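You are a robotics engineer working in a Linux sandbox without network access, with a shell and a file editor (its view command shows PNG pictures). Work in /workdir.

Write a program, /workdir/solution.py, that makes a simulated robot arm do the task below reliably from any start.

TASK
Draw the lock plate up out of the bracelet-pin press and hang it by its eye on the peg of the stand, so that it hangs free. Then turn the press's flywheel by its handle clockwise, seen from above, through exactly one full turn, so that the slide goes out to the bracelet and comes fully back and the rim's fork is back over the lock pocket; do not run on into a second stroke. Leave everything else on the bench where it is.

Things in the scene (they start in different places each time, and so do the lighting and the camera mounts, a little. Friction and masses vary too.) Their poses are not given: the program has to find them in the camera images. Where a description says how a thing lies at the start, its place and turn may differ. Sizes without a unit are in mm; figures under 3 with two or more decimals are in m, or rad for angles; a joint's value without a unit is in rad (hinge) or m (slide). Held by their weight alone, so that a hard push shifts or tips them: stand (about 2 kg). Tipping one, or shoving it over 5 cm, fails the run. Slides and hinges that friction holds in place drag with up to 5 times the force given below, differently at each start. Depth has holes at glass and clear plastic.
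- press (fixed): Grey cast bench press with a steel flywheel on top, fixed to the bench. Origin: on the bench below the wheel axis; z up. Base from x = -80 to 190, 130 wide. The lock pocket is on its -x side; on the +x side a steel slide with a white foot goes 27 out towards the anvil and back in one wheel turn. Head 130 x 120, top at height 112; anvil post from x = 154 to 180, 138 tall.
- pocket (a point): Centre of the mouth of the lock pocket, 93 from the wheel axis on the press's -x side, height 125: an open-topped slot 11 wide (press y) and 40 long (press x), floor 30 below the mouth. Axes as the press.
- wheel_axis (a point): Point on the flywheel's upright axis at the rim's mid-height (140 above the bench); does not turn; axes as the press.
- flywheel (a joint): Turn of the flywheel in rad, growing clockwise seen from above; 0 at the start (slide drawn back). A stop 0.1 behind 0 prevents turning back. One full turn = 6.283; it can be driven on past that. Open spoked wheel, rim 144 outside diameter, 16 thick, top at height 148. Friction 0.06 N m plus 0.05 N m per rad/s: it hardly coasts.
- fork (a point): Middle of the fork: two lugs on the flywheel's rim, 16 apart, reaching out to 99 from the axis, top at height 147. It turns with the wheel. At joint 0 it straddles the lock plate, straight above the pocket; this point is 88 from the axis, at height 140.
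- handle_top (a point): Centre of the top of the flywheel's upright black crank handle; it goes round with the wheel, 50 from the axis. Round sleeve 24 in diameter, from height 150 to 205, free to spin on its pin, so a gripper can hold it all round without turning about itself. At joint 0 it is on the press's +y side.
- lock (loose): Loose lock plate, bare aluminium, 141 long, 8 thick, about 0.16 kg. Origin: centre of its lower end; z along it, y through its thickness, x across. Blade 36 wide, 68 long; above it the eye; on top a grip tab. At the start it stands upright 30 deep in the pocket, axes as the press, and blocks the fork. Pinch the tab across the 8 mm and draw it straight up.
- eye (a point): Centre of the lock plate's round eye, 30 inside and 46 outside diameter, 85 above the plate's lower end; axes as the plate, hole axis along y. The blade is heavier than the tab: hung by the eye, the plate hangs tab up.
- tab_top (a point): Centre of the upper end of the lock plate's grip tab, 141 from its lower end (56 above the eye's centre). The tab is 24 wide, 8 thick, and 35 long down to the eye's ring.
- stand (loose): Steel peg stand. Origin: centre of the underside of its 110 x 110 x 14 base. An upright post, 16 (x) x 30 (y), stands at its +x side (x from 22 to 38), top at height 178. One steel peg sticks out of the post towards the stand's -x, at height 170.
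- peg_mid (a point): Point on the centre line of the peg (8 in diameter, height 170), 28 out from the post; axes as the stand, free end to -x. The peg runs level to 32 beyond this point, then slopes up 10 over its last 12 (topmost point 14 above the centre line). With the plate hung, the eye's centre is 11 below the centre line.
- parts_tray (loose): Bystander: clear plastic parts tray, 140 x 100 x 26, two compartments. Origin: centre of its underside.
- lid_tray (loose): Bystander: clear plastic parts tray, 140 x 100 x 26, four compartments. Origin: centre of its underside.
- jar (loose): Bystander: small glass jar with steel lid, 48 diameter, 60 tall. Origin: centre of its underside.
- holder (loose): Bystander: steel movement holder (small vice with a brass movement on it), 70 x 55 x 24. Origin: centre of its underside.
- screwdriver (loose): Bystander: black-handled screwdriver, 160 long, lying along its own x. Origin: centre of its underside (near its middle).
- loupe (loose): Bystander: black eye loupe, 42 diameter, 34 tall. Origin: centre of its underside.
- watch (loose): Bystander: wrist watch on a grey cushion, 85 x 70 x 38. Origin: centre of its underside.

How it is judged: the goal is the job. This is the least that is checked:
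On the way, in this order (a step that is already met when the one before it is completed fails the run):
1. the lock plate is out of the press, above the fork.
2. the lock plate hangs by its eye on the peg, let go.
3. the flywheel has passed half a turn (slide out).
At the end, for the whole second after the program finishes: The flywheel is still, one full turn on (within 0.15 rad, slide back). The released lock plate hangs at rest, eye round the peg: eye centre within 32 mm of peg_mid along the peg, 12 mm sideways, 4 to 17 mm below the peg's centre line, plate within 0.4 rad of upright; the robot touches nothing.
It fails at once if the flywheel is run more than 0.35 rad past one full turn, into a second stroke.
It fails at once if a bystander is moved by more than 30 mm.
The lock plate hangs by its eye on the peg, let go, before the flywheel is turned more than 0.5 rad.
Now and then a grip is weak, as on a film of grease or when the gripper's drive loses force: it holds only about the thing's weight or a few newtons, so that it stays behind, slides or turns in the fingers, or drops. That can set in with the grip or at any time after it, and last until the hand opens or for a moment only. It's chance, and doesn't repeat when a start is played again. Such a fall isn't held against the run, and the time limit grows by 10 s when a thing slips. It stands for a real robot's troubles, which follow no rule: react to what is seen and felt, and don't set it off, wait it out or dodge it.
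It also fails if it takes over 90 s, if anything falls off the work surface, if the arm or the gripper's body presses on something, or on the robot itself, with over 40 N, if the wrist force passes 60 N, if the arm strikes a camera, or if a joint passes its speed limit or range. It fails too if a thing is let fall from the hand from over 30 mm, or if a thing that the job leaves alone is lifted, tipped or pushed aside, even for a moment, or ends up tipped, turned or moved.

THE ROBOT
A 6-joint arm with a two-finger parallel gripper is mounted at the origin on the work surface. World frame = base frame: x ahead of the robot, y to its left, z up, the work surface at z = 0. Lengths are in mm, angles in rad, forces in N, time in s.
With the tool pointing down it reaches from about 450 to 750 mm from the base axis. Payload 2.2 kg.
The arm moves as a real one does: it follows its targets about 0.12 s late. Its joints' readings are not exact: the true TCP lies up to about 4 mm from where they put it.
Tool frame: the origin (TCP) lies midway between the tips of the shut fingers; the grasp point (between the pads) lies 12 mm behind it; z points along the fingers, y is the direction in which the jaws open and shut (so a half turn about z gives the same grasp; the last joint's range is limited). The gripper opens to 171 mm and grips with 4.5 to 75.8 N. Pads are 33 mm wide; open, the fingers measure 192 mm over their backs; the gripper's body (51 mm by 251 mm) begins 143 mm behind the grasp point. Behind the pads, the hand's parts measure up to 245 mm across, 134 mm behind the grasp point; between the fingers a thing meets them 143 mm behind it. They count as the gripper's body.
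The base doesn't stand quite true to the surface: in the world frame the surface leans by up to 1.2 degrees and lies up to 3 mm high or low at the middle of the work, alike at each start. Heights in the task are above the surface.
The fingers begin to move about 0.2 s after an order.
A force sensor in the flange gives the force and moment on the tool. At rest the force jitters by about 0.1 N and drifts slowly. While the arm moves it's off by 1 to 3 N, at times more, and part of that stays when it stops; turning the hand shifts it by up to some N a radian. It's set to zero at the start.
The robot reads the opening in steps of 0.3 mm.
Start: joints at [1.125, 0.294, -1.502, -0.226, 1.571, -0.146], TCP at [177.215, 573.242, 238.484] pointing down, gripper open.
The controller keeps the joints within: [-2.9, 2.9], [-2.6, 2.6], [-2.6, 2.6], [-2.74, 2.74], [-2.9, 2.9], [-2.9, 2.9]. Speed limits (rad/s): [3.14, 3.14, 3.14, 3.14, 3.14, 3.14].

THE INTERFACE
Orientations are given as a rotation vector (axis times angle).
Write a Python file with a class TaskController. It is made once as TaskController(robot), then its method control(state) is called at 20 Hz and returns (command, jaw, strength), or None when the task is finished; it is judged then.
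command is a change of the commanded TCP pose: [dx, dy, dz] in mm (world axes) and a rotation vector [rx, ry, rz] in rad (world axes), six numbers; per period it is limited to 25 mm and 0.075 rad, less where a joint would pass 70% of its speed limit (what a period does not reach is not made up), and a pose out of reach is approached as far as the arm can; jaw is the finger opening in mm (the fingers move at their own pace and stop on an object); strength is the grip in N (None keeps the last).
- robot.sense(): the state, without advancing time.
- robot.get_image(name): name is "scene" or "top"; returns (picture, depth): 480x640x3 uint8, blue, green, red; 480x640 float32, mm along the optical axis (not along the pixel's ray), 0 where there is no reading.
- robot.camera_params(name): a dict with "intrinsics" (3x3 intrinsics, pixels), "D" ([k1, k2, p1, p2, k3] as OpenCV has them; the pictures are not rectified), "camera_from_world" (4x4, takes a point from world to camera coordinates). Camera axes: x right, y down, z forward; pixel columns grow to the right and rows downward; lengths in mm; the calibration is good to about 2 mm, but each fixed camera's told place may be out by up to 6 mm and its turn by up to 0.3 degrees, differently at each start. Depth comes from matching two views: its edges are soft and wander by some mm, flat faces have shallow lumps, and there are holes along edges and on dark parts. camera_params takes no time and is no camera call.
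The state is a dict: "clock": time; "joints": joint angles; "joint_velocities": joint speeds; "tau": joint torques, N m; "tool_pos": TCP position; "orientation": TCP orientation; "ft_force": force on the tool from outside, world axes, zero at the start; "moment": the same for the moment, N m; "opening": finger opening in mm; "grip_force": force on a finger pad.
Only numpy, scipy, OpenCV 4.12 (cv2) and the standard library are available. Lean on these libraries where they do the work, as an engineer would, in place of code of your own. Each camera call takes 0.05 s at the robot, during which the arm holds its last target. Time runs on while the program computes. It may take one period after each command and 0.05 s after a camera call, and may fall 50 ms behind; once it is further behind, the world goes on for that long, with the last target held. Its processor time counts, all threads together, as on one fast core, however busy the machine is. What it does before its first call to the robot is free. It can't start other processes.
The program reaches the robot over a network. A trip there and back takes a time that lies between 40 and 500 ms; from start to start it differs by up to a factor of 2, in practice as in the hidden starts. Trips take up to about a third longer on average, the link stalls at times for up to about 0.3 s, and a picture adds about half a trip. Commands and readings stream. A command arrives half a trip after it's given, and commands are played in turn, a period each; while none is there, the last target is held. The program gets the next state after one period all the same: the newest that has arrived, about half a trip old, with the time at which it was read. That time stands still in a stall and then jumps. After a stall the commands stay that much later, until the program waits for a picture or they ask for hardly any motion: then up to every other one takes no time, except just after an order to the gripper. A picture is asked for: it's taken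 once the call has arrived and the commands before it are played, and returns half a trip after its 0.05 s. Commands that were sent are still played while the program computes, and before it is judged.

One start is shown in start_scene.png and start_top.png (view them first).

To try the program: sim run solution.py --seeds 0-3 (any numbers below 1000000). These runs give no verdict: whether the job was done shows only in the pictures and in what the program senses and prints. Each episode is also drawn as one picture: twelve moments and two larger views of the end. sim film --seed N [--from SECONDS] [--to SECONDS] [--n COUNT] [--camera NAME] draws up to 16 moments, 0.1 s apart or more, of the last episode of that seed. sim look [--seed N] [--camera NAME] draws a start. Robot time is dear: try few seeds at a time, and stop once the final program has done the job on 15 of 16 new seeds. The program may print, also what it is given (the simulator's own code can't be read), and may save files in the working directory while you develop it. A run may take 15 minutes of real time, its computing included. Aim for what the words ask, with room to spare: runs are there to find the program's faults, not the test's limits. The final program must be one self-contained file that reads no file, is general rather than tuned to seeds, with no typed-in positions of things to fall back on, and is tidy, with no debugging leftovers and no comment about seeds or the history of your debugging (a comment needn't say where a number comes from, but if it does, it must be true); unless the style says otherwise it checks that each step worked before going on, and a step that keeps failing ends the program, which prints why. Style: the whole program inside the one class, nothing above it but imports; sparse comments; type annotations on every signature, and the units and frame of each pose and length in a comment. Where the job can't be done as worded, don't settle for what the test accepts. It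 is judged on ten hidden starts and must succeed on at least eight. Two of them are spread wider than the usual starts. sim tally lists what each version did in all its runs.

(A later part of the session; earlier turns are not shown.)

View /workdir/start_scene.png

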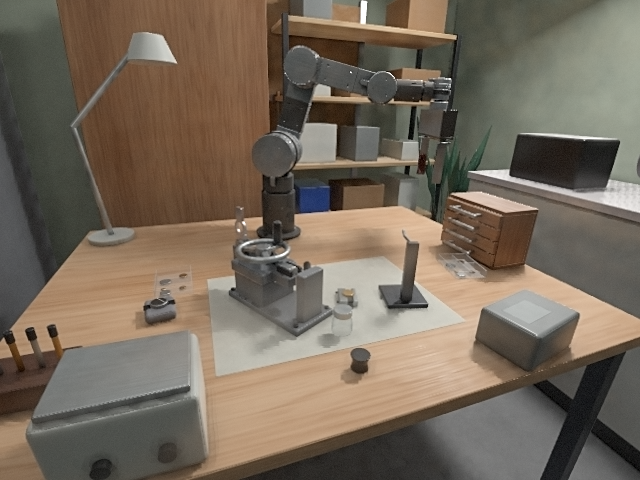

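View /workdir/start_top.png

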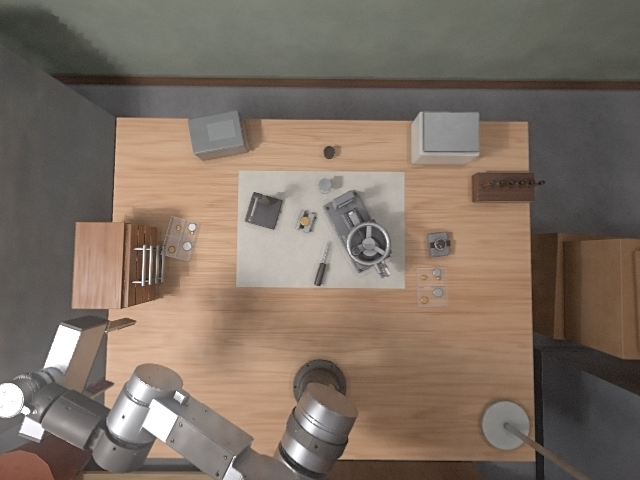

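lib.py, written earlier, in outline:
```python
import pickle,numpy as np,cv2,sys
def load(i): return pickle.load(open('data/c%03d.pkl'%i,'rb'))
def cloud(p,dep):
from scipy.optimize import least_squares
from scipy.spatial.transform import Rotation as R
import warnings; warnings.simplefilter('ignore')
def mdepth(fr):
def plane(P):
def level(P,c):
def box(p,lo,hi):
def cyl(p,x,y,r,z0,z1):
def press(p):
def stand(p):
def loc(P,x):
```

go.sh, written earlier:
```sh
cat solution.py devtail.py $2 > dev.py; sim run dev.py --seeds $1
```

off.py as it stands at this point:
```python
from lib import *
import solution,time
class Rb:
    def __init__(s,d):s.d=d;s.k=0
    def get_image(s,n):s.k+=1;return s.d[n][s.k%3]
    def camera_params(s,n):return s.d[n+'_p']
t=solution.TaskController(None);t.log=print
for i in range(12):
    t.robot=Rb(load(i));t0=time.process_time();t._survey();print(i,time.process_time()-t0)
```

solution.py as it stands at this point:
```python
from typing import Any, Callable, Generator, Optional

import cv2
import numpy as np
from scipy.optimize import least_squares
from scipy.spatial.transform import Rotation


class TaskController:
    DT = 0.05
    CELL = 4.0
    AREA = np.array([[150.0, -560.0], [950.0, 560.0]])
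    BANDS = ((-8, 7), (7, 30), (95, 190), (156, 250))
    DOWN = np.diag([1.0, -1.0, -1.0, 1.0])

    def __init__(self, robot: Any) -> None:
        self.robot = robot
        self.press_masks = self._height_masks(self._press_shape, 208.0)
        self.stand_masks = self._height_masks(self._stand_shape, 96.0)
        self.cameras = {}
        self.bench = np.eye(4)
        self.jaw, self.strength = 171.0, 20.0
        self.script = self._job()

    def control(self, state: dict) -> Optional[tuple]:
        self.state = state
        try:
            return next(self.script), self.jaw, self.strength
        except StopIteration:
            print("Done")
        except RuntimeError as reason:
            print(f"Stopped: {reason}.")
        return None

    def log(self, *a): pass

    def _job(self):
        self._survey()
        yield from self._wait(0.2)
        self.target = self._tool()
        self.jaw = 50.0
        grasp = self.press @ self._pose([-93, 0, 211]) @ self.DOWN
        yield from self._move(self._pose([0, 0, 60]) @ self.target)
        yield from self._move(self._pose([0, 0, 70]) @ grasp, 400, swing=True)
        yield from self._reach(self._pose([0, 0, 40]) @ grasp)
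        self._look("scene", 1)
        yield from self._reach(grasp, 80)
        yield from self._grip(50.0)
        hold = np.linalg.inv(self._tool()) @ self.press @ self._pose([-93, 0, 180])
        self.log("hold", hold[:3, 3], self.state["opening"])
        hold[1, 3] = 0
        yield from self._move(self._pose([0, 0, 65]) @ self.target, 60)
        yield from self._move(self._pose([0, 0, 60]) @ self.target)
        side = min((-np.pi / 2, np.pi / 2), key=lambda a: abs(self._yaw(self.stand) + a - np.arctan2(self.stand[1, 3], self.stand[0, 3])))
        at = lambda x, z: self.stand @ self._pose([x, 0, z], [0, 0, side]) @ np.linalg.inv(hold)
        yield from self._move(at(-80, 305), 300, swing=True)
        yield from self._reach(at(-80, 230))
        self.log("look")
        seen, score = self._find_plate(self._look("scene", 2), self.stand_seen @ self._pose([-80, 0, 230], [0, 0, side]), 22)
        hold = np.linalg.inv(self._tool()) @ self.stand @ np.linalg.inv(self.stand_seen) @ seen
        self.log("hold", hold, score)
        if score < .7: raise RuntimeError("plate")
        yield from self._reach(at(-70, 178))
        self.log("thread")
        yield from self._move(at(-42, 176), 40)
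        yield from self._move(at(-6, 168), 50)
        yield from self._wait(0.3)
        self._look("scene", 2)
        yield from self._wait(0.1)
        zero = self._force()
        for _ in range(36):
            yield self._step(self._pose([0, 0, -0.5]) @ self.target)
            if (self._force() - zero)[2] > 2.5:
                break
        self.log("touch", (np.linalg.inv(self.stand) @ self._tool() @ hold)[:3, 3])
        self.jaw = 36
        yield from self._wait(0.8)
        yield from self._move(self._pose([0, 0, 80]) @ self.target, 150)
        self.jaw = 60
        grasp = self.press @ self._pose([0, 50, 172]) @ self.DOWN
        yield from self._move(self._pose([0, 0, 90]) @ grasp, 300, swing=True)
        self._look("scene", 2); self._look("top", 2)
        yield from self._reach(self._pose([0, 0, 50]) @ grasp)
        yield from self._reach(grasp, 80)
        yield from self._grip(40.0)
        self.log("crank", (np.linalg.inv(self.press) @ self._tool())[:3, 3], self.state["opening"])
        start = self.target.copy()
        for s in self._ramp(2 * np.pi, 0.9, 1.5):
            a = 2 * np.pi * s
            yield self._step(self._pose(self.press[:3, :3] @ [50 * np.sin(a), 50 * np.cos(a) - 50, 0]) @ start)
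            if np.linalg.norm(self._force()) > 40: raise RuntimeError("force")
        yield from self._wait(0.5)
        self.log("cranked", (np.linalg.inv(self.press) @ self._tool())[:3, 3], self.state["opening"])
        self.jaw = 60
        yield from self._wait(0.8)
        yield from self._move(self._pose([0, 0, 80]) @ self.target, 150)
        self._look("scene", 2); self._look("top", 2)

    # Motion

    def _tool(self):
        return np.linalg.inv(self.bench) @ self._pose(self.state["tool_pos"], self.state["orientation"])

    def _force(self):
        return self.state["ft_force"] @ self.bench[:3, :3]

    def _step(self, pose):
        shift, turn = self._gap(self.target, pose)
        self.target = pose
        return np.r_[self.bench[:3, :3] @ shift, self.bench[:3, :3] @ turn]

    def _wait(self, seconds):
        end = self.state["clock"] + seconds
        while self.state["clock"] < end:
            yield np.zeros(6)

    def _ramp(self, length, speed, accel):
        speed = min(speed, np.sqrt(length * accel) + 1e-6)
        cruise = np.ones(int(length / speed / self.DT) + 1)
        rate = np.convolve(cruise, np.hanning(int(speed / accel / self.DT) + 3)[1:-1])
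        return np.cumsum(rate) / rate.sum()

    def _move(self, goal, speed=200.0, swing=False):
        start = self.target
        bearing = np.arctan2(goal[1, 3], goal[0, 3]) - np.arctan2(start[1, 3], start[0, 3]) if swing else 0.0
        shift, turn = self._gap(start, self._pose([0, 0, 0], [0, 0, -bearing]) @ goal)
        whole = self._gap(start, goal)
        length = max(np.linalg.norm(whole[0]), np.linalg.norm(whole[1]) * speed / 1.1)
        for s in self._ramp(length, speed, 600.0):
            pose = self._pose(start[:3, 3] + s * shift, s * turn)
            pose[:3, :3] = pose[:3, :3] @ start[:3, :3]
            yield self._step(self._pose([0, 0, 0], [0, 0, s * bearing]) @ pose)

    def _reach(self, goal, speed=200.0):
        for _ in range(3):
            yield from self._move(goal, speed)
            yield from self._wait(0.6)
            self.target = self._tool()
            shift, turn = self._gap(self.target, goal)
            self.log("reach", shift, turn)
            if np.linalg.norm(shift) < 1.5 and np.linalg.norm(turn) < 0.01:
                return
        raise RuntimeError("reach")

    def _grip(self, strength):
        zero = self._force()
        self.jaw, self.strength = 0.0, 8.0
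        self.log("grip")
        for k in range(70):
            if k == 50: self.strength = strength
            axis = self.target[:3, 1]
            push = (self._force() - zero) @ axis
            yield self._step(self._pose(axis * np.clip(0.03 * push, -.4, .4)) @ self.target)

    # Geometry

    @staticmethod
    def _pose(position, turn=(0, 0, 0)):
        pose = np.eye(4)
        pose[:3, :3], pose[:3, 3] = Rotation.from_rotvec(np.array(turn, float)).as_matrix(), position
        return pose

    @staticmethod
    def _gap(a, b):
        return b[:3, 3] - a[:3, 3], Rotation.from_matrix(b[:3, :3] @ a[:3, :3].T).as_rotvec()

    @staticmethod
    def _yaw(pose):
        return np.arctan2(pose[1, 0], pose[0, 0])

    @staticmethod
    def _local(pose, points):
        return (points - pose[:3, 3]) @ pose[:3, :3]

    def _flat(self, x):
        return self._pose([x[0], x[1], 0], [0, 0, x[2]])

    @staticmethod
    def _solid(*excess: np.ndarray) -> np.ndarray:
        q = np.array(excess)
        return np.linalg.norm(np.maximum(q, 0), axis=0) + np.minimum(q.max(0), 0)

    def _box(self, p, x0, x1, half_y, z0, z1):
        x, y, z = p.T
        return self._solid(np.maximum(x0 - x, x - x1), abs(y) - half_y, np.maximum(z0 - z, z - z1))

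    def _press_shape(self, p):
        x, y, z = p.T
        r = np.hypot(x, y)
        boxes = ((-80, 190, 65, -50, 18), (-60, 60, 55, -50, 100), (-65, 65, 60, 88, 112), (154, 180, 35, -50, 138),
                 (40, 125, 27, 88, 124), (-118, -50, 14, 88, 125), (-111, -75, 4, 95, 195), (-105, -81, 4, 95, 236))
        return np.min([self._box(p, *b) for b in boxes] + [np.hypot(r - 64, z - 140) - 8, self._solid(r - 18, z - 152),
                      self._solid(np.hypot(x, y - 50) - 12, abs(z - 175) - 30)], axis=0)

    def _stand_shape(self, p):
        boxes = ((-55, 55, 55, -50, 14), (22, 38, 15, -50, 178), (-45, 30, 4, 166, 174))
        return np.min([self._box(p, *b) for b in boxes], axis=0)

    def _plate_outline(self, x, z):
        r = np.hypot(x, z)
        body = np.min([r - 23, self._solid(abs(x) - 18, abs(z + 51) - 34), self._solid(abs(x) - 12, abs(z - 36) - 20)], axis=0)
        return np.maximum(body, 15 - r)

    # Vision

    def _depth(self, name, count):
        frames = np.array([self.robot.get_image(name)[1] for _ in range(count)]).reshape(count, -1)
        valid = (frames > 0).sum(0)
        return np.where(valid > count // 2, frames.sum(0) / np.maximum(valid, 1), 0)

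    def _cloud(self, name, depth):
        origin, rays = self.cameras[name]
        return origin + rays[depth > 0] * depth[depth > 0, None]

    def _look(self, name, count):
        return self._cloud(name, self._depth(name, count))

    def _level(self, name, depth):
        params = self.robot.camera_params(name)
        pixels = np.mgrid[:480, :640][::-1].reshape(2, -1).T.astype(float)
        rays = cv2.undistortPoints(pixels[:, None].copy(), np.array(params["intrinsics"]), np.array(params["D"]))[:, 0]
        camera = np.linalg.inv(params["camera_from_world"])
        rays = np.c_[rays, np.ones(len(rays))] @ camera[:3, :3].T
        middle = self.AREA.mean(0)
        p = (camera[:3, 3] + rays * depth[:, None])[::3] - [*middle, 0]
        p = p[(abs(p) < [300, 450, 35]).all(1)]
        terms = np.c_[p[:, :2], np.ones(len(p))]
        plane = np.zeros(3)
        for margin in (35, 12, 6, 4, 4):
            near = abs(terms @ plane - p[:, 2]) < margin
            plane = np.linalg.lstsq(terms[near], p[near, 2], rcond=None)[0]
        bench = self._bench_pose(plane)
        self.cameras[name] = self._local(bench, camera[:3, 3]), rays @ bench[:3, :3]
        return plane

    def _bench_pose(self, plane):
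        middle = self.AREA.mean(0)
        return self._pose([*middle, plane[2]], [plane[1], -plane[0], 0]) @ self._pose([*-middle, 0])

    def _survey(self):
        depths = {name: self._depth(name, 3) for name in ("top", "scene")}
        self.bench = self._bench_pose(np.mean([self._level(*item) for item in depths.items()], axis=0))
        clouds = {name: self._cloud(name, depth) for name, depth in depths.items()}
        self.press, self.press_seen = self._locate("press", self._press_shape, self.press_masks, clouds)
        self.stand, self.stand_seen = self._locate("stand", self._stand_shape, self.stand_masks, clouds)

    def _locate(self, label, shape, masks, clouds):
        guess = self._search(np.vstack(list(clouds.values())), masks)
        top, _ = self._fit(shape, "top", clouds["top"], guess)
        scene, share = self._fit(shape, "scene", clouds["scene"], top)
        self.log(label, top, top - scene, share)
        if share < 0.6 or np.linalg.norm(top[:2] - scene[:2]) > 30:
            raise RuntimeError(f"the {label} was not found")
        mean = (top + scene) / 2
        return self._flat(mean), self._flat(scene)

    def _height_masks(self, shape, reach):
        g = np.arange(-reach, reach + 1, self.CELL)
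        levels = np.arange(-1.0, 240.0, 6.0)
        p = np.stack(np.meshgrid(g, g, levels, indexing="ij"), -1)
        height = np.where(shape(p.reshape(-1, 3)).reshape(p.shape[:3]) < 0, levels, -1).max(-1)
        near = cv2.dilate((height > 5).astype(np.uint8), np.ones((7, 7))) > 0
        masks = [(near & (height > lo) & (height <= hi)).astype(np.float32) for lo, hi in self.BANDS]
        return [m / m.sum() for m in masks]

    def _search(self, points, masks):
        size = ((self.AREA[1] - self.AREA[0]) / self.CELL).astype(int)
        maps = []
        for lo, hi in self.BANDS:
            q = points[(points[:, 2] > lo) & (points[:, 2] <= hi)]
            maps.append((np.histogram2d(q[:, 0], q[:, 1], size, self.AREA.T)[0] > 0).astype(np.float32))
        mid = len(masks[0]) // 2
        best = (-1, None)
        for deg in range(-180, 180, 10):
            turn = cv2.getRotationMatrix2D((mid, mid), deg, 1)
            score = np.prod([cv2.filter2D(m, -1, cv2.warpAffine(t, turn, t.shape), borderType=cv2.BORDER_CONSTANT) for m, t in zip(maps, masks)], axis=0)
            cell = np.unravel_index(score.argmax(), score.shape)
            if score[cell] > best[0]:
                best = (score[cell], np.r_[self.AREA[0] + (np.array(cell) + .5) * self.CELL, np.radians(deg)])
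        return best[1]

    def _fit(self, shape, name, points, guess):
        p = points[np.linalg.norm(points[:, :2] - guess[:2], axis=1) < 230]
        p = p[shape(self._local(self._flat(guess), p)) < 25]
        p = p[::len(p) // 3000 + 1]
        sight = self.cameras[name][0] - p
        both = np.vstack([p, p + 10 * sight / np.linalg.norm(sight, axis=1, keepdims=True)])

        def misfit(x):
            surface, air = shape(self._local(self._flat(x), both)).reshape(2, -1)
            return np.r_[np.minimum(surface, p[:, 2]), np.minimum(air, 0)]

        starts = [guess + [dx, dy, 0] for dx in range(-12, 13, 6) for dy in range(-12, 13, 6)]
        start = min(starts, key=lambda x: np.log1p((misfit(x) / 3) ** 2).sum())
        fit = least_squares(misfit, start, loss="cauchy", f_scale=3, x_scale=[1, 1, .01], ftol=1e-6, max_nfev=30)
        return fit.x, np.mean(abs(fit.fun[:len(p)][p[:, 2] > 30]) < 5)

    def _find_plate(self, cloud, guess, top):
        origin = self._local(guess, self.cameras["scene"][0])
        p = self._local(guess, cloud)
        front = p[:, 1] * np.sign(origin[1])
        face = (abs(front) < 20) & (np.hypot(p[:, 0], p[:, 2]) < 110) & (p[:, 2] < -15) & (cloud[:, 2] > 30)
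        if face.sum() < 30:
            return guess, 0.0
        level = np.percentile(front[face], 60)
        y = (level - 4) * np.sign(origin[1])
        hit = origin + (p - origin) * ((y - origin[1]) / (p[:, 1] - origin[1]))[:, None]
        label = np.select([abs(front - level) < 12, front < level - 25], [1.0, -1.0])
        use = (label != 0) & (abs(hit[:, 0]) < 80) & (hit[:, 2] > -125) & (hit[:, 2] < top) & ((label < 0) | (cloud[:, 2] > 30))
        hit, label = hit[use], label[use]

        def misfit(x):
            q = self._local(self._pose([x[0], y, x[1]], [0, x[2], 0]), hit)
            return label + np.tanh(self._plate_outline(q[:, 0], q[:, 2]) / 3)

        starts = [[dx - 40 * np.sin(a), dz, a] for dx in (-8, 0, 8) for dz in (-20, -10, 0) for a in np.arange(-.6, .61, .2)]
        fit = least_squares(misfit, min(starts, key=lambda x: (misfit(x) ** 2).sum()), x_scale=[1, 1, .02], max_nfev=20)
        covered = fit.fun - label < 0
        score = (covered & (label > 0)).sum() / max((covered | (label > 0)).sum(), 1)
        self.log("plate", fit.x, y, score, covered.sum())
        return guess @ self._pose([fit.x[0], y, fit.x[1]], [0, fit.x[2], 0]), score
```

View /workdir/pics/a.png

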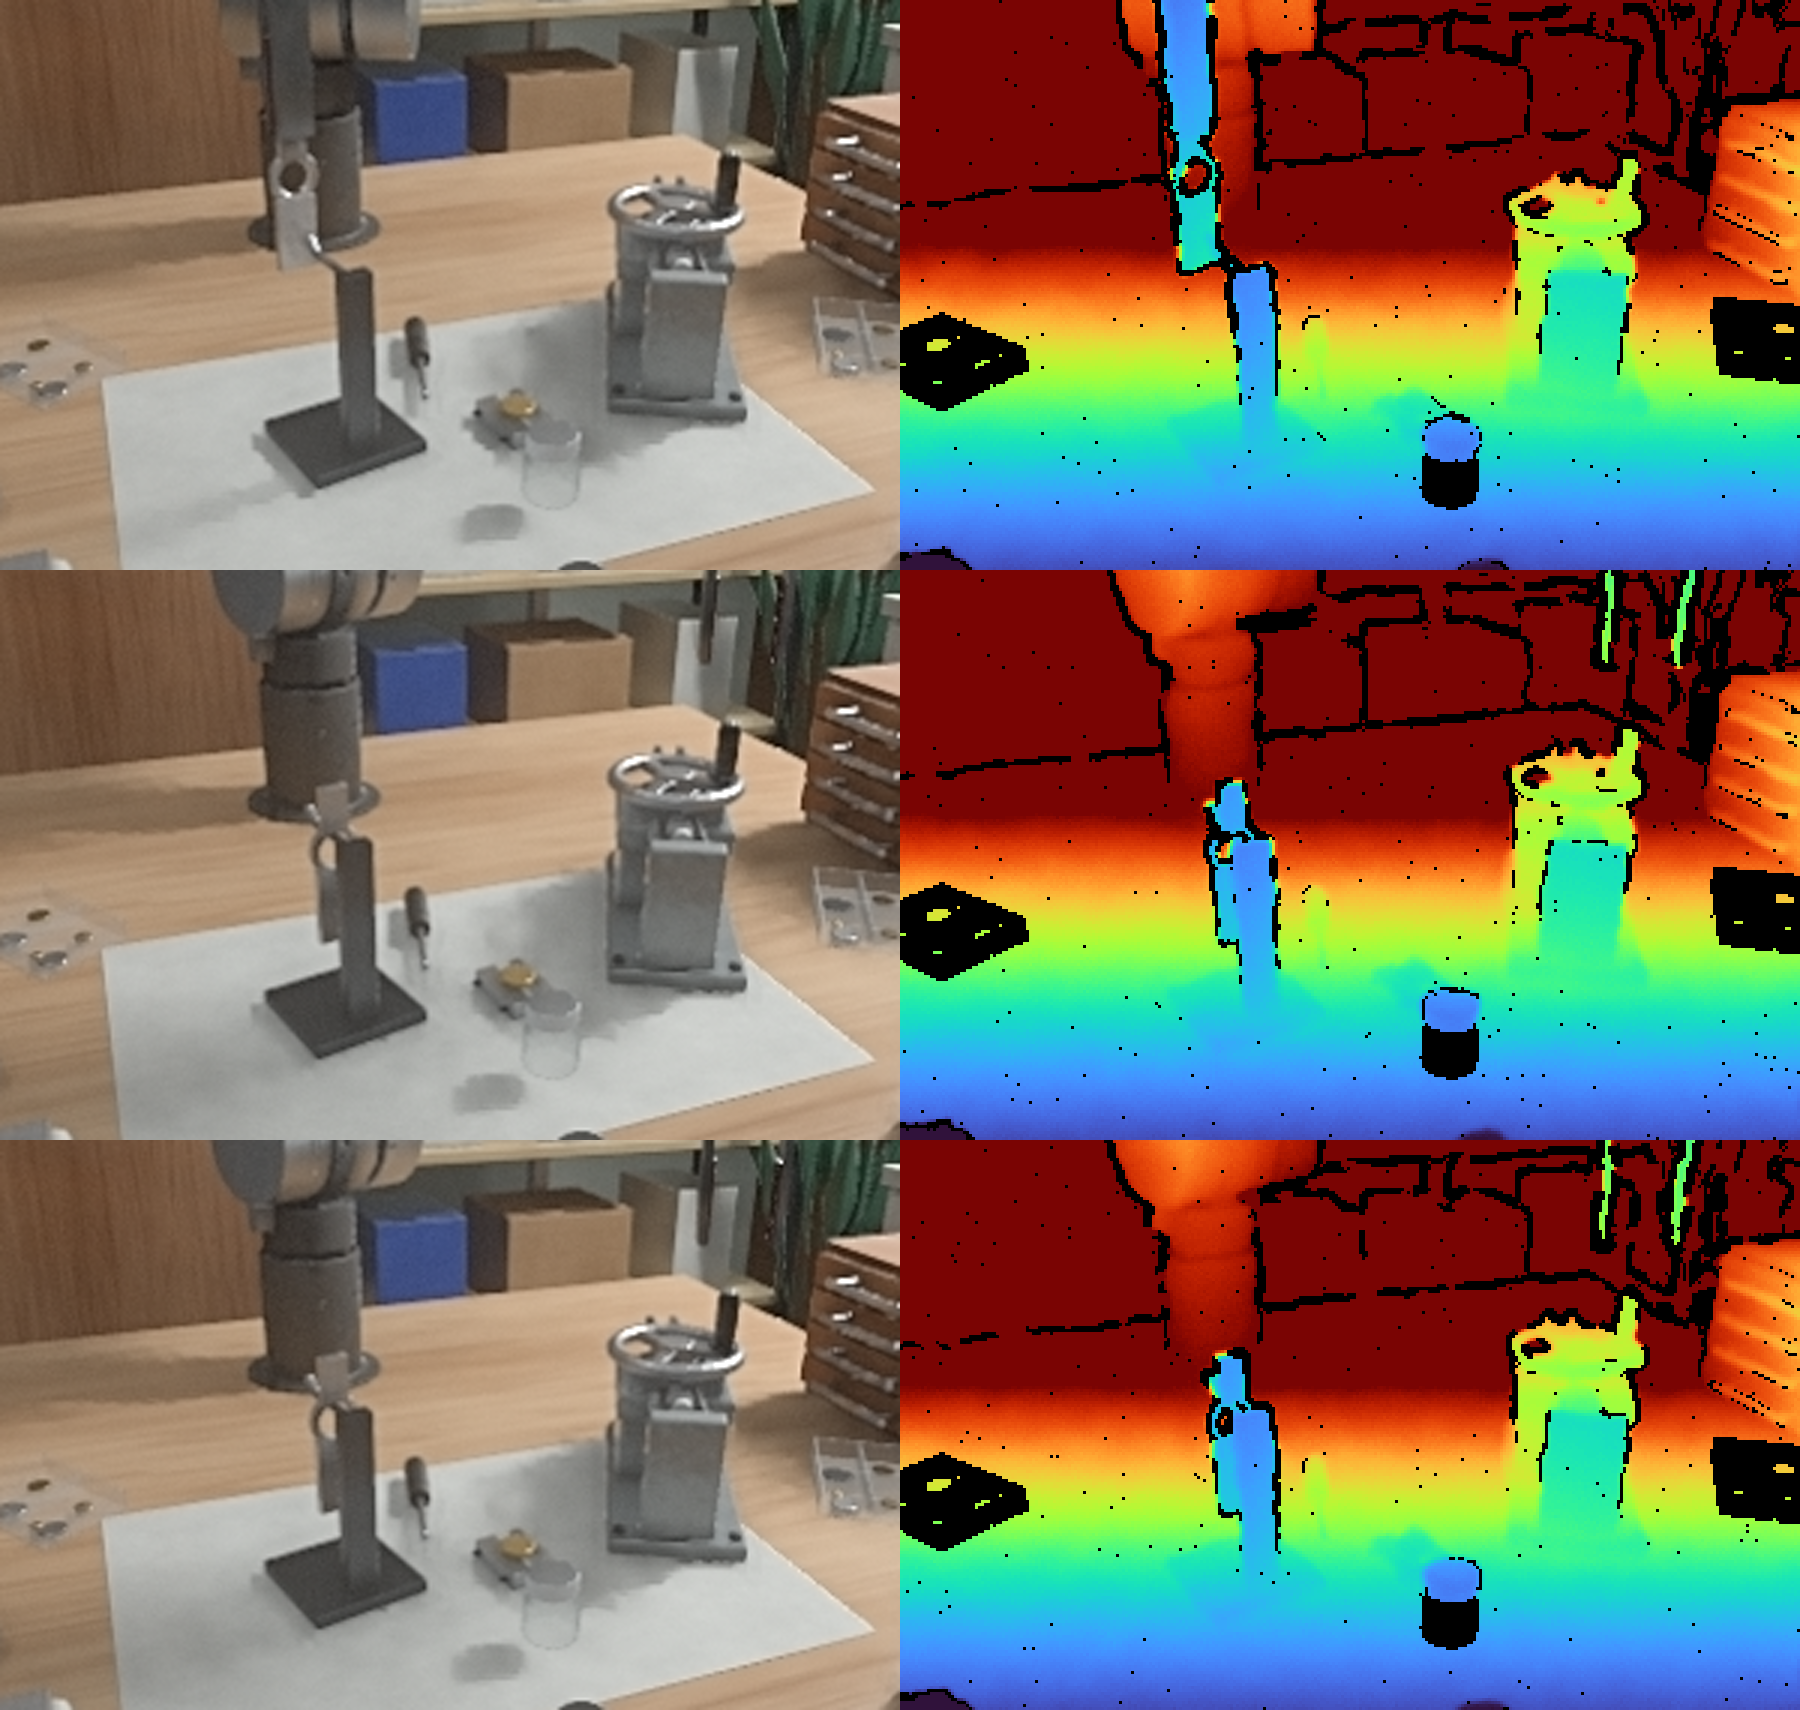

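```bash
cd /workdir; cat > kin.py <<'E'
from lib import *
def T(p=(0,0,0),r=(0,0,0)):
    M=np.eye(4);M[:3,:3]=R.from_rotvec(r).as_matrix();M[:3,3]=p;return M
def chain(q,k,s5=1):
    A=[T([0,0,k[0]],[0,0,q[0]])@T(r=[0,q[1],0])]
    A.append(A[-1]@T([0,0,k[1]],[0,-q[2],0]));A.append(A[-1]@T([0,k[3],k[2]],[0,q[3],0]))
    A.append(A[-1]@T([0,0,k[4]],[0,0,s5*(q[4]-np.pi/2)]));A.append(A[-1]@T([k[5],0,0],[0,np.pi/2,0])@T(r=[0,0,q[5]+np.pi]));return A
if __name__=='__main__':
  L=pickle.load(open('logs/000.pkl','rb'));S=[s for s,o in L['rec']]
  for s5 in(1,-1):
    r=least_squares(lambda k:np.concatenate([chain(s['joints'],k,s5)[-1][:3,3]-s['tool_pos'] for s in S[::5]]),[250,300,300,0,100,300]);print(s5,r.x,r.fun.std())
    print(R.from_matrix(chain(S[200]['joints'],r.x,s5)[-1][:3,:3]).as_rotvec(),S[200]['orientation'])
  F=L['bench']@L['press'];S=[s for s in S if 32.4<s['clock']<40.4]
  P=np.array([(s['tool_pos']-F[:3,3])@F[:3,:3] for s in S])[:,:2];f=np.array([s['ft_force']@F[:3,:3] for s in S])[:,:2]-[11.1,-7.2]
  r=least_squares(lambda c:np.linalg.norm(P-c,axis=1)-50,[1,1]);print(r.x);print(r.fun[::8],(((P-r.x)*f).sum(1)/50)[::8])
E
python3 kin.py
```

```text
1 [319.22 314.66 287.18  87.45 222.44 317.57] 9.692645541866883e-13
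[-3.048  0.744  0.026] [-3.048  0.744  0.026]
-1 [-49.889 312.855 287.348  89.529 219.559 -53.379] 1.431522157401402
[ 3.036 -0.741  0.007] [-3.048  0.744  0.026]
[ 2.283 -3.632]
[ 0.098  0.082  0.047 -0.047  0.003  0.051  0.006 -0.008 -0.045 -0.059 -0.039  0.089  0.467  0.177 -0.105 -0.22  -0.191 -0.062  0.092  0.194] [ -2.537  -1.994   3.886  10.453   8.444   4.425   4.72    2.729   3.345   3.193   1.623  -5.269 -25.161 -18.103 -10.484  -7.866  -6.881  -7.912  -8.103
  -8.536]
```

```bash
cd /workdir; cat > ed.py <<'E'
s=open('solution.py').read()
a=s.index("    def _job(self):");b=s.index("    # Geometry")
s=s[:a]+'''    def _job(self):
        self._survey()
        yield from self._wait(0.4)
        self.target = self._tool()
        plate = self.press @ self._pose([-93, 0, 180])
        for _ in range(4):
            if (yield from self._draw(plate)):
                yield from self._hang()
            yield from self._let_go(40, 260)
            cloud = self._look("scene", 2)
            if self._hangs(cloud):
                break
            self._look("top", 2)
            p = self._local(self.press_seen, cloud)
            n = (abs(p - [-93, 0, 205]) < [30, 15, 35]).all(1).sum()
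            self.log("LOST in pocket", n)
            if n < 10:
                yield from self._let_go(40, 300)
                yield from self._reach(self._above([0, -550, 300], -1.57), 400, swing=True)
                self._look("scene", 3); self._look("top", 4)
                raise RuntimeError("dropped")
        else:
            raise RuntimeError("the lock plate could not be hung on the peg")
        angle = self._wheel_angle(cloud, 0.0)
        for _ in range(5):
            angle = yield from self._crank(angle)
            yield from self._let_go(50, 240)
            cloud = self._look("scene", 3)
            angle = self._wheel_angle(cloud, angle)
            if abs(angle - 2 * np.pi) < 0.08:
                break
        else:
            raise RuntimeError("the flywheel could not be brought to one full turn")
        if not self._hangs(cloud):
            raise RuntimeError("the lock plate is no longer on the peg")

    def _draw(self, plate):
        grasp = self._above((plate @ [0, 0, 27, 1])[:3], self._yaw(plate))
        self.jaw = 50.0
        yield from self._rise(290)
        yield from self._reach(self._pose([0, 0, 70]) @ grasp, 400, swing=True)
        if not (yield from self._reach(grasp, 70, self._bump(8))):
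            return False
        if not (yield from self._grip(8, 50)):
            return False
        self.hold = np.linalg.inv(self._tool()) @ plate
        self.hold[1, 3] = 0
        self.log("hold", (np.linalg.inv(plate) @ self._tool())[:3, 3], self.state["opening"])
        jammed = self._bump(25)
        return (yield from self._move(self._pose([0, 0, 75]) @ self.target, 70, lambda: jammed() or self._empty()))

    def _hang(self):
        if not (yield from self._move(self._pose(-55 * self.press[:3, 0]) @ self.target, 200, self._empty)):
            return
        facing = self._above((self.stand @ [-80, 0, 0, 1])[:3], self._yaw(self.stand) + np.pi / 2) @ self.hold
        side = np.copysign(np.pi / 2, self._yaw(np.linalg.inv(self.stand) @ facing))

        def at(x, z):
            return self.stand @ self._pose([x, 0, z], [0, 0, side]) @ np.linalg.inv(self.hold)

        if not (yield from self._move(at(-95, 255), 300, self._empty)):
            return
        for _ in range(3):
            if not (yield from self._reach(at(-80, 225), 200, self._empty)):
                return
            seen, score = self._find_plate(self._look("scene", 2), self.stand_seen @ self._pose([-80, 0, 225], [0, 0, side]), 20)
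            if score < 0.7:
                continue
            self.hold = np.linalg.inv(self._tool()) @ self.stand @ np.linalg.inv(self.stand_seen) @ seen
            if not (yield from self._reach(at(-68, 178), 200, self._empty)):
                return
            blocked = self._bump(3.5)
            self.log("thread")
            for x, z, speed in ((-42, 176, 25), (-6, 168, 50)):
                if not (yield from self._move(at(x, z), speed, lambda: blocked() or self._empty())):
                    break
            else:
                yield from self._settle()
                free = yield from self._reach(at(-6, 148), 10, self._bump(2.0, [0, 0, 1]))
                self.log("touch", free, (np.linalg.inv(self.stand) @ self._tool() @ self.hold)[:3, 3])
                if not free:
                    yield from self._move(self._pose([0, 0, self._tool()[2, 3] - self.target[2, 3]]) @ self.target)
                    return
            self.log("BLOCKED", self.state["opening"])
            if self._empty():
                return
            yield from self._move(self._pose([0, 0, at(0, 176)[2, 3] - self.target[2, 3]]) @ self.target, 50)
            yield from self._move(at(-75, 178), 50)
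        raise RuntimeError("the eye could not be threaded onto the peg")

    def _crank(self, angle):
        def spoke(a):
            return self.press[:3, :3] @ [np.sin(a), np.cos(a), 0]

        grasp = self._above(self.press[:3, 3] + 50 * spoke(angle) + [0, 0, 172], self._yaw(self.press) - angle)
        self.jaw = 60.0
        yield from self._reach(self._pose([0, 0, 65]) @ grasp, 350, swing=True)
        if not (yield from self._reach(grasp, 70, self._bump(8))):
            return angle
        jammed = self._bump(40)
        if not (yield from self._grip(24, 40)):
            return angle
        centre = self.contact - 50 * spoke(angle)
        centre[2] = self.target[2, 3]
        self.log("crank", self._local(self.press, centre))
        spread = np.diag([1.0, 1.0, 0.0])
        rest = 2 * np.pi - angle
        for a in angle + rest * self._ramp(abs(rest), 0.8, 1.2):
            arm = (self._tool()[:3, 3] - centre) * [1, 1, 0]
            out = arm / np.linalg.norm(arm)
            along = np.cross(out, [0, 0, 1])
            spread += 0.05 * np.outer(along, along) + 0.01 * np.outer(out, out)
            gain = spread @ out / (out @ spread @ out + 0.3)
            centre += gain * (arm @ out - 50)
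            spread -= np.outer(gain, out @ spread)
            yield self._step(self._pose(centre + 50 * spoke(a) - self.target[:3, 3]) @ self.target)
            if jammed() or abs(self.state["opening"] - 23.5) > 3:
                self.log("CRANK STOP", a, jammed(), self.state["opening"])
                return a
        yield from self._wait(0.4)
        self.log("cranked", self._local(self.press, centre), self._local(self.press, self._tool()[:3, 3]))
        return 2 * np.pi

    # Motion

    def _tool(self):
        return np.linalg.inv(self.bench) @ self._pose(self.state["tool_pos"], self.state["orientation"])

    def _empty(self):
        return self.state["opening"] < 4

    def _bump(self, limit, axis=None):
        zero = np.mean(self.forces, axis=0)

        def felt():
            change = self.state["ft_force"] - zero
            return (np.linalg.norm(change) if axis is None else change @ axis) > limit

        return felt

    def _above(self, position, yaw):
        bearing = np.arctan2(position[1], position[0])
        yaw = bearing + (yaw - bearing + np.pi / 2) % np.pi - np.pi / 2
        return self._pose(position, [0, 0, yaw]) @ self.DOWN

    def _step(self, pose):
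        shift, turn = self._gap(self.target, pose)
        self.target = pose
        return np.r_[self.bench[:3, :3] @ shift, self.bench[:3, :3] @ turn]

    def _wait(self, seconds):
        for _ in range(round(seconds / self.DT)):
            clock = self.state["clock"]
            while self.state["clock"] <= clock:
                yield np.zeros(6)

    def _ramp(self, length, speed, accel):
        speed = min(speed, np.sqrt(length * accel) + 1e-6)
        cruise = np.ones(int(length / speed / self.DT) + 1)
        rate = np.convolve(cruise, np.hanning(int(speed / accel / self.DT) + 3)[1:-1])
        return np.cumsum(rate) / rate.sum()

    def _move(self, goal, speed=200.0, stop=None, swing=False):
        start = self.target
        bearing = np.arctan2(goal[1, 3], goal[0, 3]) - np.arctan2(start[1, 3], start[0, 3]) if swing else 0.0
        shift, turn = self._gap(start, self._pose([0, 0, 0], [0, 0, -bearing]) @ goal)
        whole = self._gap(start, goal)
        length = max(np.linalg.norm(whole[0]), np.linalg.norm(turn + [0, 0, bearing]) * speed / 1.1)
        for s in self._ramp(length, speed, 600.0):
            pose = self._pose(start[:3, 3] + s * shift, s * turn)
            pose[:3, :3] = pose[:3, :3] @ start[:3, :3]
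            yield self._step(self._pose([0, 0, 0], [0, 0, s * bearing]) @ pose)
            if stop and stop():
                return False
        return True

    def _settle(self, stop=None):
        for k in range(30):
            yield from self._wait(self.DT)
            shift, turn = self._gap(self._tool(), self.target)
            if k >= 6 and np.linalg.norm(shift) < 1.5 and np.linalg.norm(turn) < 0.01 or stop and stop():
                return True
        return False

    def _reach(self, goal, speed=200.0, stop=None, swing=False):
        for _ in range(3):
            if not (yield from self._move(goal, speed, stop, swing)):
                return False
            if (yield from self._settle(stop)):
                return not (stop and stop())
            self.log("RESYNC", *self._gap(self._tool(), self.target))
            self.target = self._tool()
        raise RuntimeError("the arm cannot reach its goal")

    def _rise(self, height):
        yield from self._move(self._pose([0, 0, max(height - self.target[2, 3], 0)]) @ self.target)

    def _grip(self, width, strength):
        self.jaw, self.strength = 0.0, 6.0
        for _ in range(40):
            yield from self._wait(self.DT)
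            if self.state["opening"] < width + 0.6:
                break
        self.contact = self._tool()[:3, 3]
        for k in range(20):
            self.strength = np.interp(k, [4, 12], [6.0, strength])
            yield self._step(self._pose((self._tool() - self.target)[:3, 3] * [0.3, 0.3, 0]) @ self.target)
        return abs(self.state["opening"] - width) < 3

    def _let_go(self, jaw, height):
        self.jaw = jaw
        for _ in range(50):
            yield from self._wait(self.DT)
            if self.state["opening"] > jaw - 3:
                break
        else:
            raise RuntimeError("the fingers do not open")
        yield from self._rise(height)
        yield from self._wait(0.15)

'''+s[b:]
s=s.replace("        self.state = state\n","        self.state = state\n        self.forces.append(state[\"ft_force\"])\n").replace("        self.cameras = {}\n","        self.cameras = {}\n        self.forces = deque(maxlen=3)\n        self.wheel_zero = 0.0\n").replace("from typing","from collections import deque\nfrom typing")
s=s.replace('''        fit = least_squares(misfit, min(starts, key=lambda x: (misfit(x) ** 2).sum()), x_scale=[1, 1, .02], max_nfev=20)''','''        fit = least_squares(misfit, np.round(min(starts, key=lambda x: (misfit(x) ** 2).sum()), 3), x_scale=[1, 1, .02], max_nfev=25)''')
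s=s.replace('''self.stand_masks, clouds)
''','''self.stand_masks, clouds)
        self.wheel_zero = self._wheel_angle(clouds["scene"], 0.0)
''')
s+='''
    def _hangs(self, cloud):
        p = self._local(self.stand_seen, cloud)
        tab = p[(abs(p - [-8, 0, 210]) < [30, 22, 20]).all(1)]
        self.log("hangs", len(tab), tab.mean(0) if len(tab) else 0, tab.max(0) if len(tab) else 0)
        return len(tab) >= 12

    def _wheel_angle(self, cloud, expected):
        p = self._local(self.press_seen, cloud)
        p = p[(abs(np.hypot(p[:, 0], p[:, 1]) - 50) < 20) & (abs(p[:, 2] - 181) < 18), :2]
        angles = expected + np.arange(-np.pi, np.pi, 0.005)
        centres = 50 * np.c_[np.sin(angles), np.cos(angles)]
        offsets = p - centres[:, None]
        facing = offsets @ self._local(self.press_seen, self.cameras["scene"][0])[:2] > 0
        score = (facing * np.exp(-((np.linalg.norm(offsets, axis=2) - 12) / 3) ** 2)).sum(1)
        self.log("wheel", angles[score.argmax()] - self.wheel_zero, score.max(), len(p))
        if score.max() < 15:
            raise RuntimeError("the crank handle was not found")
        return angles[score.argmax()] - self.wheel_zero
'''
open('solution.py','w').write(s)
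E
python3 ed.py; OPENBLAS_NUM_THREADS=1 python3 - <<'E' | grep wheel
exec(open('off.py').read().replace("t._survey()","t.wheel_zero=0;t._survey()"))
E
sh go.sh 1-4
```

```text
wheel -0.0065926535898599425 31.163796289811664 56
wheel -0.04659265358985909 52.51395951206916 82
wheel -0.026592653589859516 80.14360704177844 114
wheel -0.04659265358985909 35.89447249798601 65
wheel -0.06159265358985877 33.65630954610478 55
wheel -0.0365926535898593 66.09680938620173 101
wheel -0.041592653589859196 47.72592532738924 76
wheel -0.026592653589859516 98.35101354973261 143
wheel -0.05659265358985888 32.7617970960413 67
wheel -0.0365926535898593 50.375310180835676 77
wheel -0.03159265358985941 103.97786930534664 136
wheel -0.05159265358985898 67.77784368367224 104
seed 1: ran (41.18 s, 1.27 s of it while the program computed)
  peaks (forces smoothed over 0.04 s; joint_speed as a share of its limit): {'wrist_N': 33.21, 'joint_speed': 0.29}
  printed:
    0.00 press [ 448.14 -151.13    0.45] [-2.62  8.71 -0.  ] 0.882
    0.00 stand [590.56 204.47  -0.12] [-1.78 10.19 -0.04] 0.911
    0.00 wheel -0.047 52.514 82
    7.36 RESYNC [ -2.1   -6.34 -10.77] [-0.01  0.02  0.  ]
    11.17 hold [-0.66 -1.21 27.57] 7.751
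    15.92 plate [ 0.44  4.67 -0.11] 2.714 0.924 182
    17.19 thread
    20.25 touch False [ -5.51  -0.2  162.61]
    21.85 hangs 56 [ -2.58   9.32 201.5 ] [  0.69  20.48 212.6 ]
    21.85 wheel 0.025 52.385 80
    28.66 crank [ -2.86  -3.09 172.  ]
    37.57 cranked [ -3.49  -4.83 172.  ] [ -4.41  45.12 172.09]
    39.17 wheel 6.283 51.053 84
    39.17 hangs 63 [ -3.46   8.1  202.13] [  0.43  21.75 213.83]
    Done
    LOG 2
seed 2: ran (42.13 s, 1.32 s of it while the program computed)
  peaks (forces smoothed over 0.04 s; joint_speed as a share of its limit): {'wrist_N': 18.77, 'joint_speed': 0.55}
  printed:
    0.00 press [504.09 312.37  -0.41] [ 9.99 -0.73 -0.  ] 0.885
    0.00 stand [550.97 -93.57  -0.45] [10.96 -1.99  0.  ] 0.936
    0.00 wheel -0.047 35.894 65
    7.24 RESYNC [ -2.73  -5.75 -10.87] [0.01 0.02 0.  ]
    10.99 hold [ 0.52 -0.49 27.02] 8.088
    15.59 plate [ 2.49 -5.16  0.02] -2.261 0.948 229
    17.06 thread
    20.70 touch False [ -5.19  -0.08 158.11]
    22.30 hangs 68 [ -2.54  -0.8  202.69] [  1.56   6.82 212.67]
    22.30 wheel 0.025 30.665 53
    29.80 crank [  3.08  -3.45 172.  ]
    38.71 cranked [  4.73  -4.87 172.  ] [  4.57  45.13 171.86]
    40.12 wheel 6.298 38.711 66
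    40.12 hangs 79 [ -4.68  -0.09 201.9 ] [  0.96   8.68 212.41]
    Done
    LOG 3
seed 3: ran (39.93 s, 1.32 s of it while the program computed)
  peaks (forces smoothed over 0.04 s; joint_speed as a share of its limit): {'wrist_N': 22.03, 'joint_speed': 0.24}
  printed:
    0.00 press [440.15 263.78   0.39] [ 3.02 -3.64  0.  ] 0.889
    0.00 stand [ 534.09 -156.96   -0.04] [ 1.76 -4.9  -0.03] 0.95
    0.00 wheel -0.062 33.656 55
    6.42 RESYNC [ -2.72  -5.7  -10.81] [-0.01  0.02  0.  ]
    10.22 hold [ 0.02  0.1  26.95] 7.751
    15.37 plate [2.05 2.73 0.04] 1.721 0.951 205
    16.68 thread
    19.84 touch False [ -5.63  -0.36 161.33]
    21.43 hangs 58 [ -4.44   0.19 201.63] [  0.96   9.75 211.33]
    21.43 wheel -0.005 27.1 54
    27.61 crank [  0.21  -0.15 172.  ]
    36.57 cranked [ -0.42  -0.16 172.  ] [  0.12  49.88 172.09]
    37.96 wheel 6.268 35.322 60
    37.96 hangs 61 [ -5.44   0.46 201.06] [ -0.43  11.91 210.44]
    Done
    LOG 4
seed 4: ran (39.04 s, 1.3 s of it while the program computed)
  peaks (forces smoothed over 0.04 s; joint_speed as a share of its limit): {'wrist_N': 17.21, 'joint_speed': 0.19}
  printed:
    0.00 press [628.59 151.92  -0.42] [ 0.82 -0.32 -0.01] 0.896
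    0.00 stand [ 578.21 -249.71   -0.33] [-1.75  0.33  0.01] 0.953
    0.00 wheel -0.027 80.144 114
    6.77 RESYNC [ -2.69  -5.71 -10.87] [0.01 0.02 0.  ]
    10.57 hold [ 0.06  0.05 26.99] 7.751
    15.18 plate [ 5.92 -0.64  0.07] -2.638 0.957 304
    16.40 thread
    19.70 touch False [ -5.46  -0.34 159.71]
    21.25 hangs 100 [ -5.05   1.45 201.69] [  0.7   11.15 213.14]
    21.25 wheel 0.015 78.692 105
    26.77 crank [  0.14   0.07 172.  ]
    35.67 cranked [  0.9   -0.34 172.  ] [  0.79  49.69 171.97]
    37.02 wheel 6.288 77.42 108
    37.02 hangs 104 [ -4.73   1.73 201.97] [ -0.24  11.41 212.99]
    Done
    LOG 1
seed 1 drawn, picture: /workdir/pics/film_17_1.png
seed 2 drawn, picture: /workdir/pics/film_17_2.png
seed 3 drawn, picture: /workdir/pics/film_17_3.png
seed 4 drawn, picture: /workdir/pics/film_17_4.png
4 run
```

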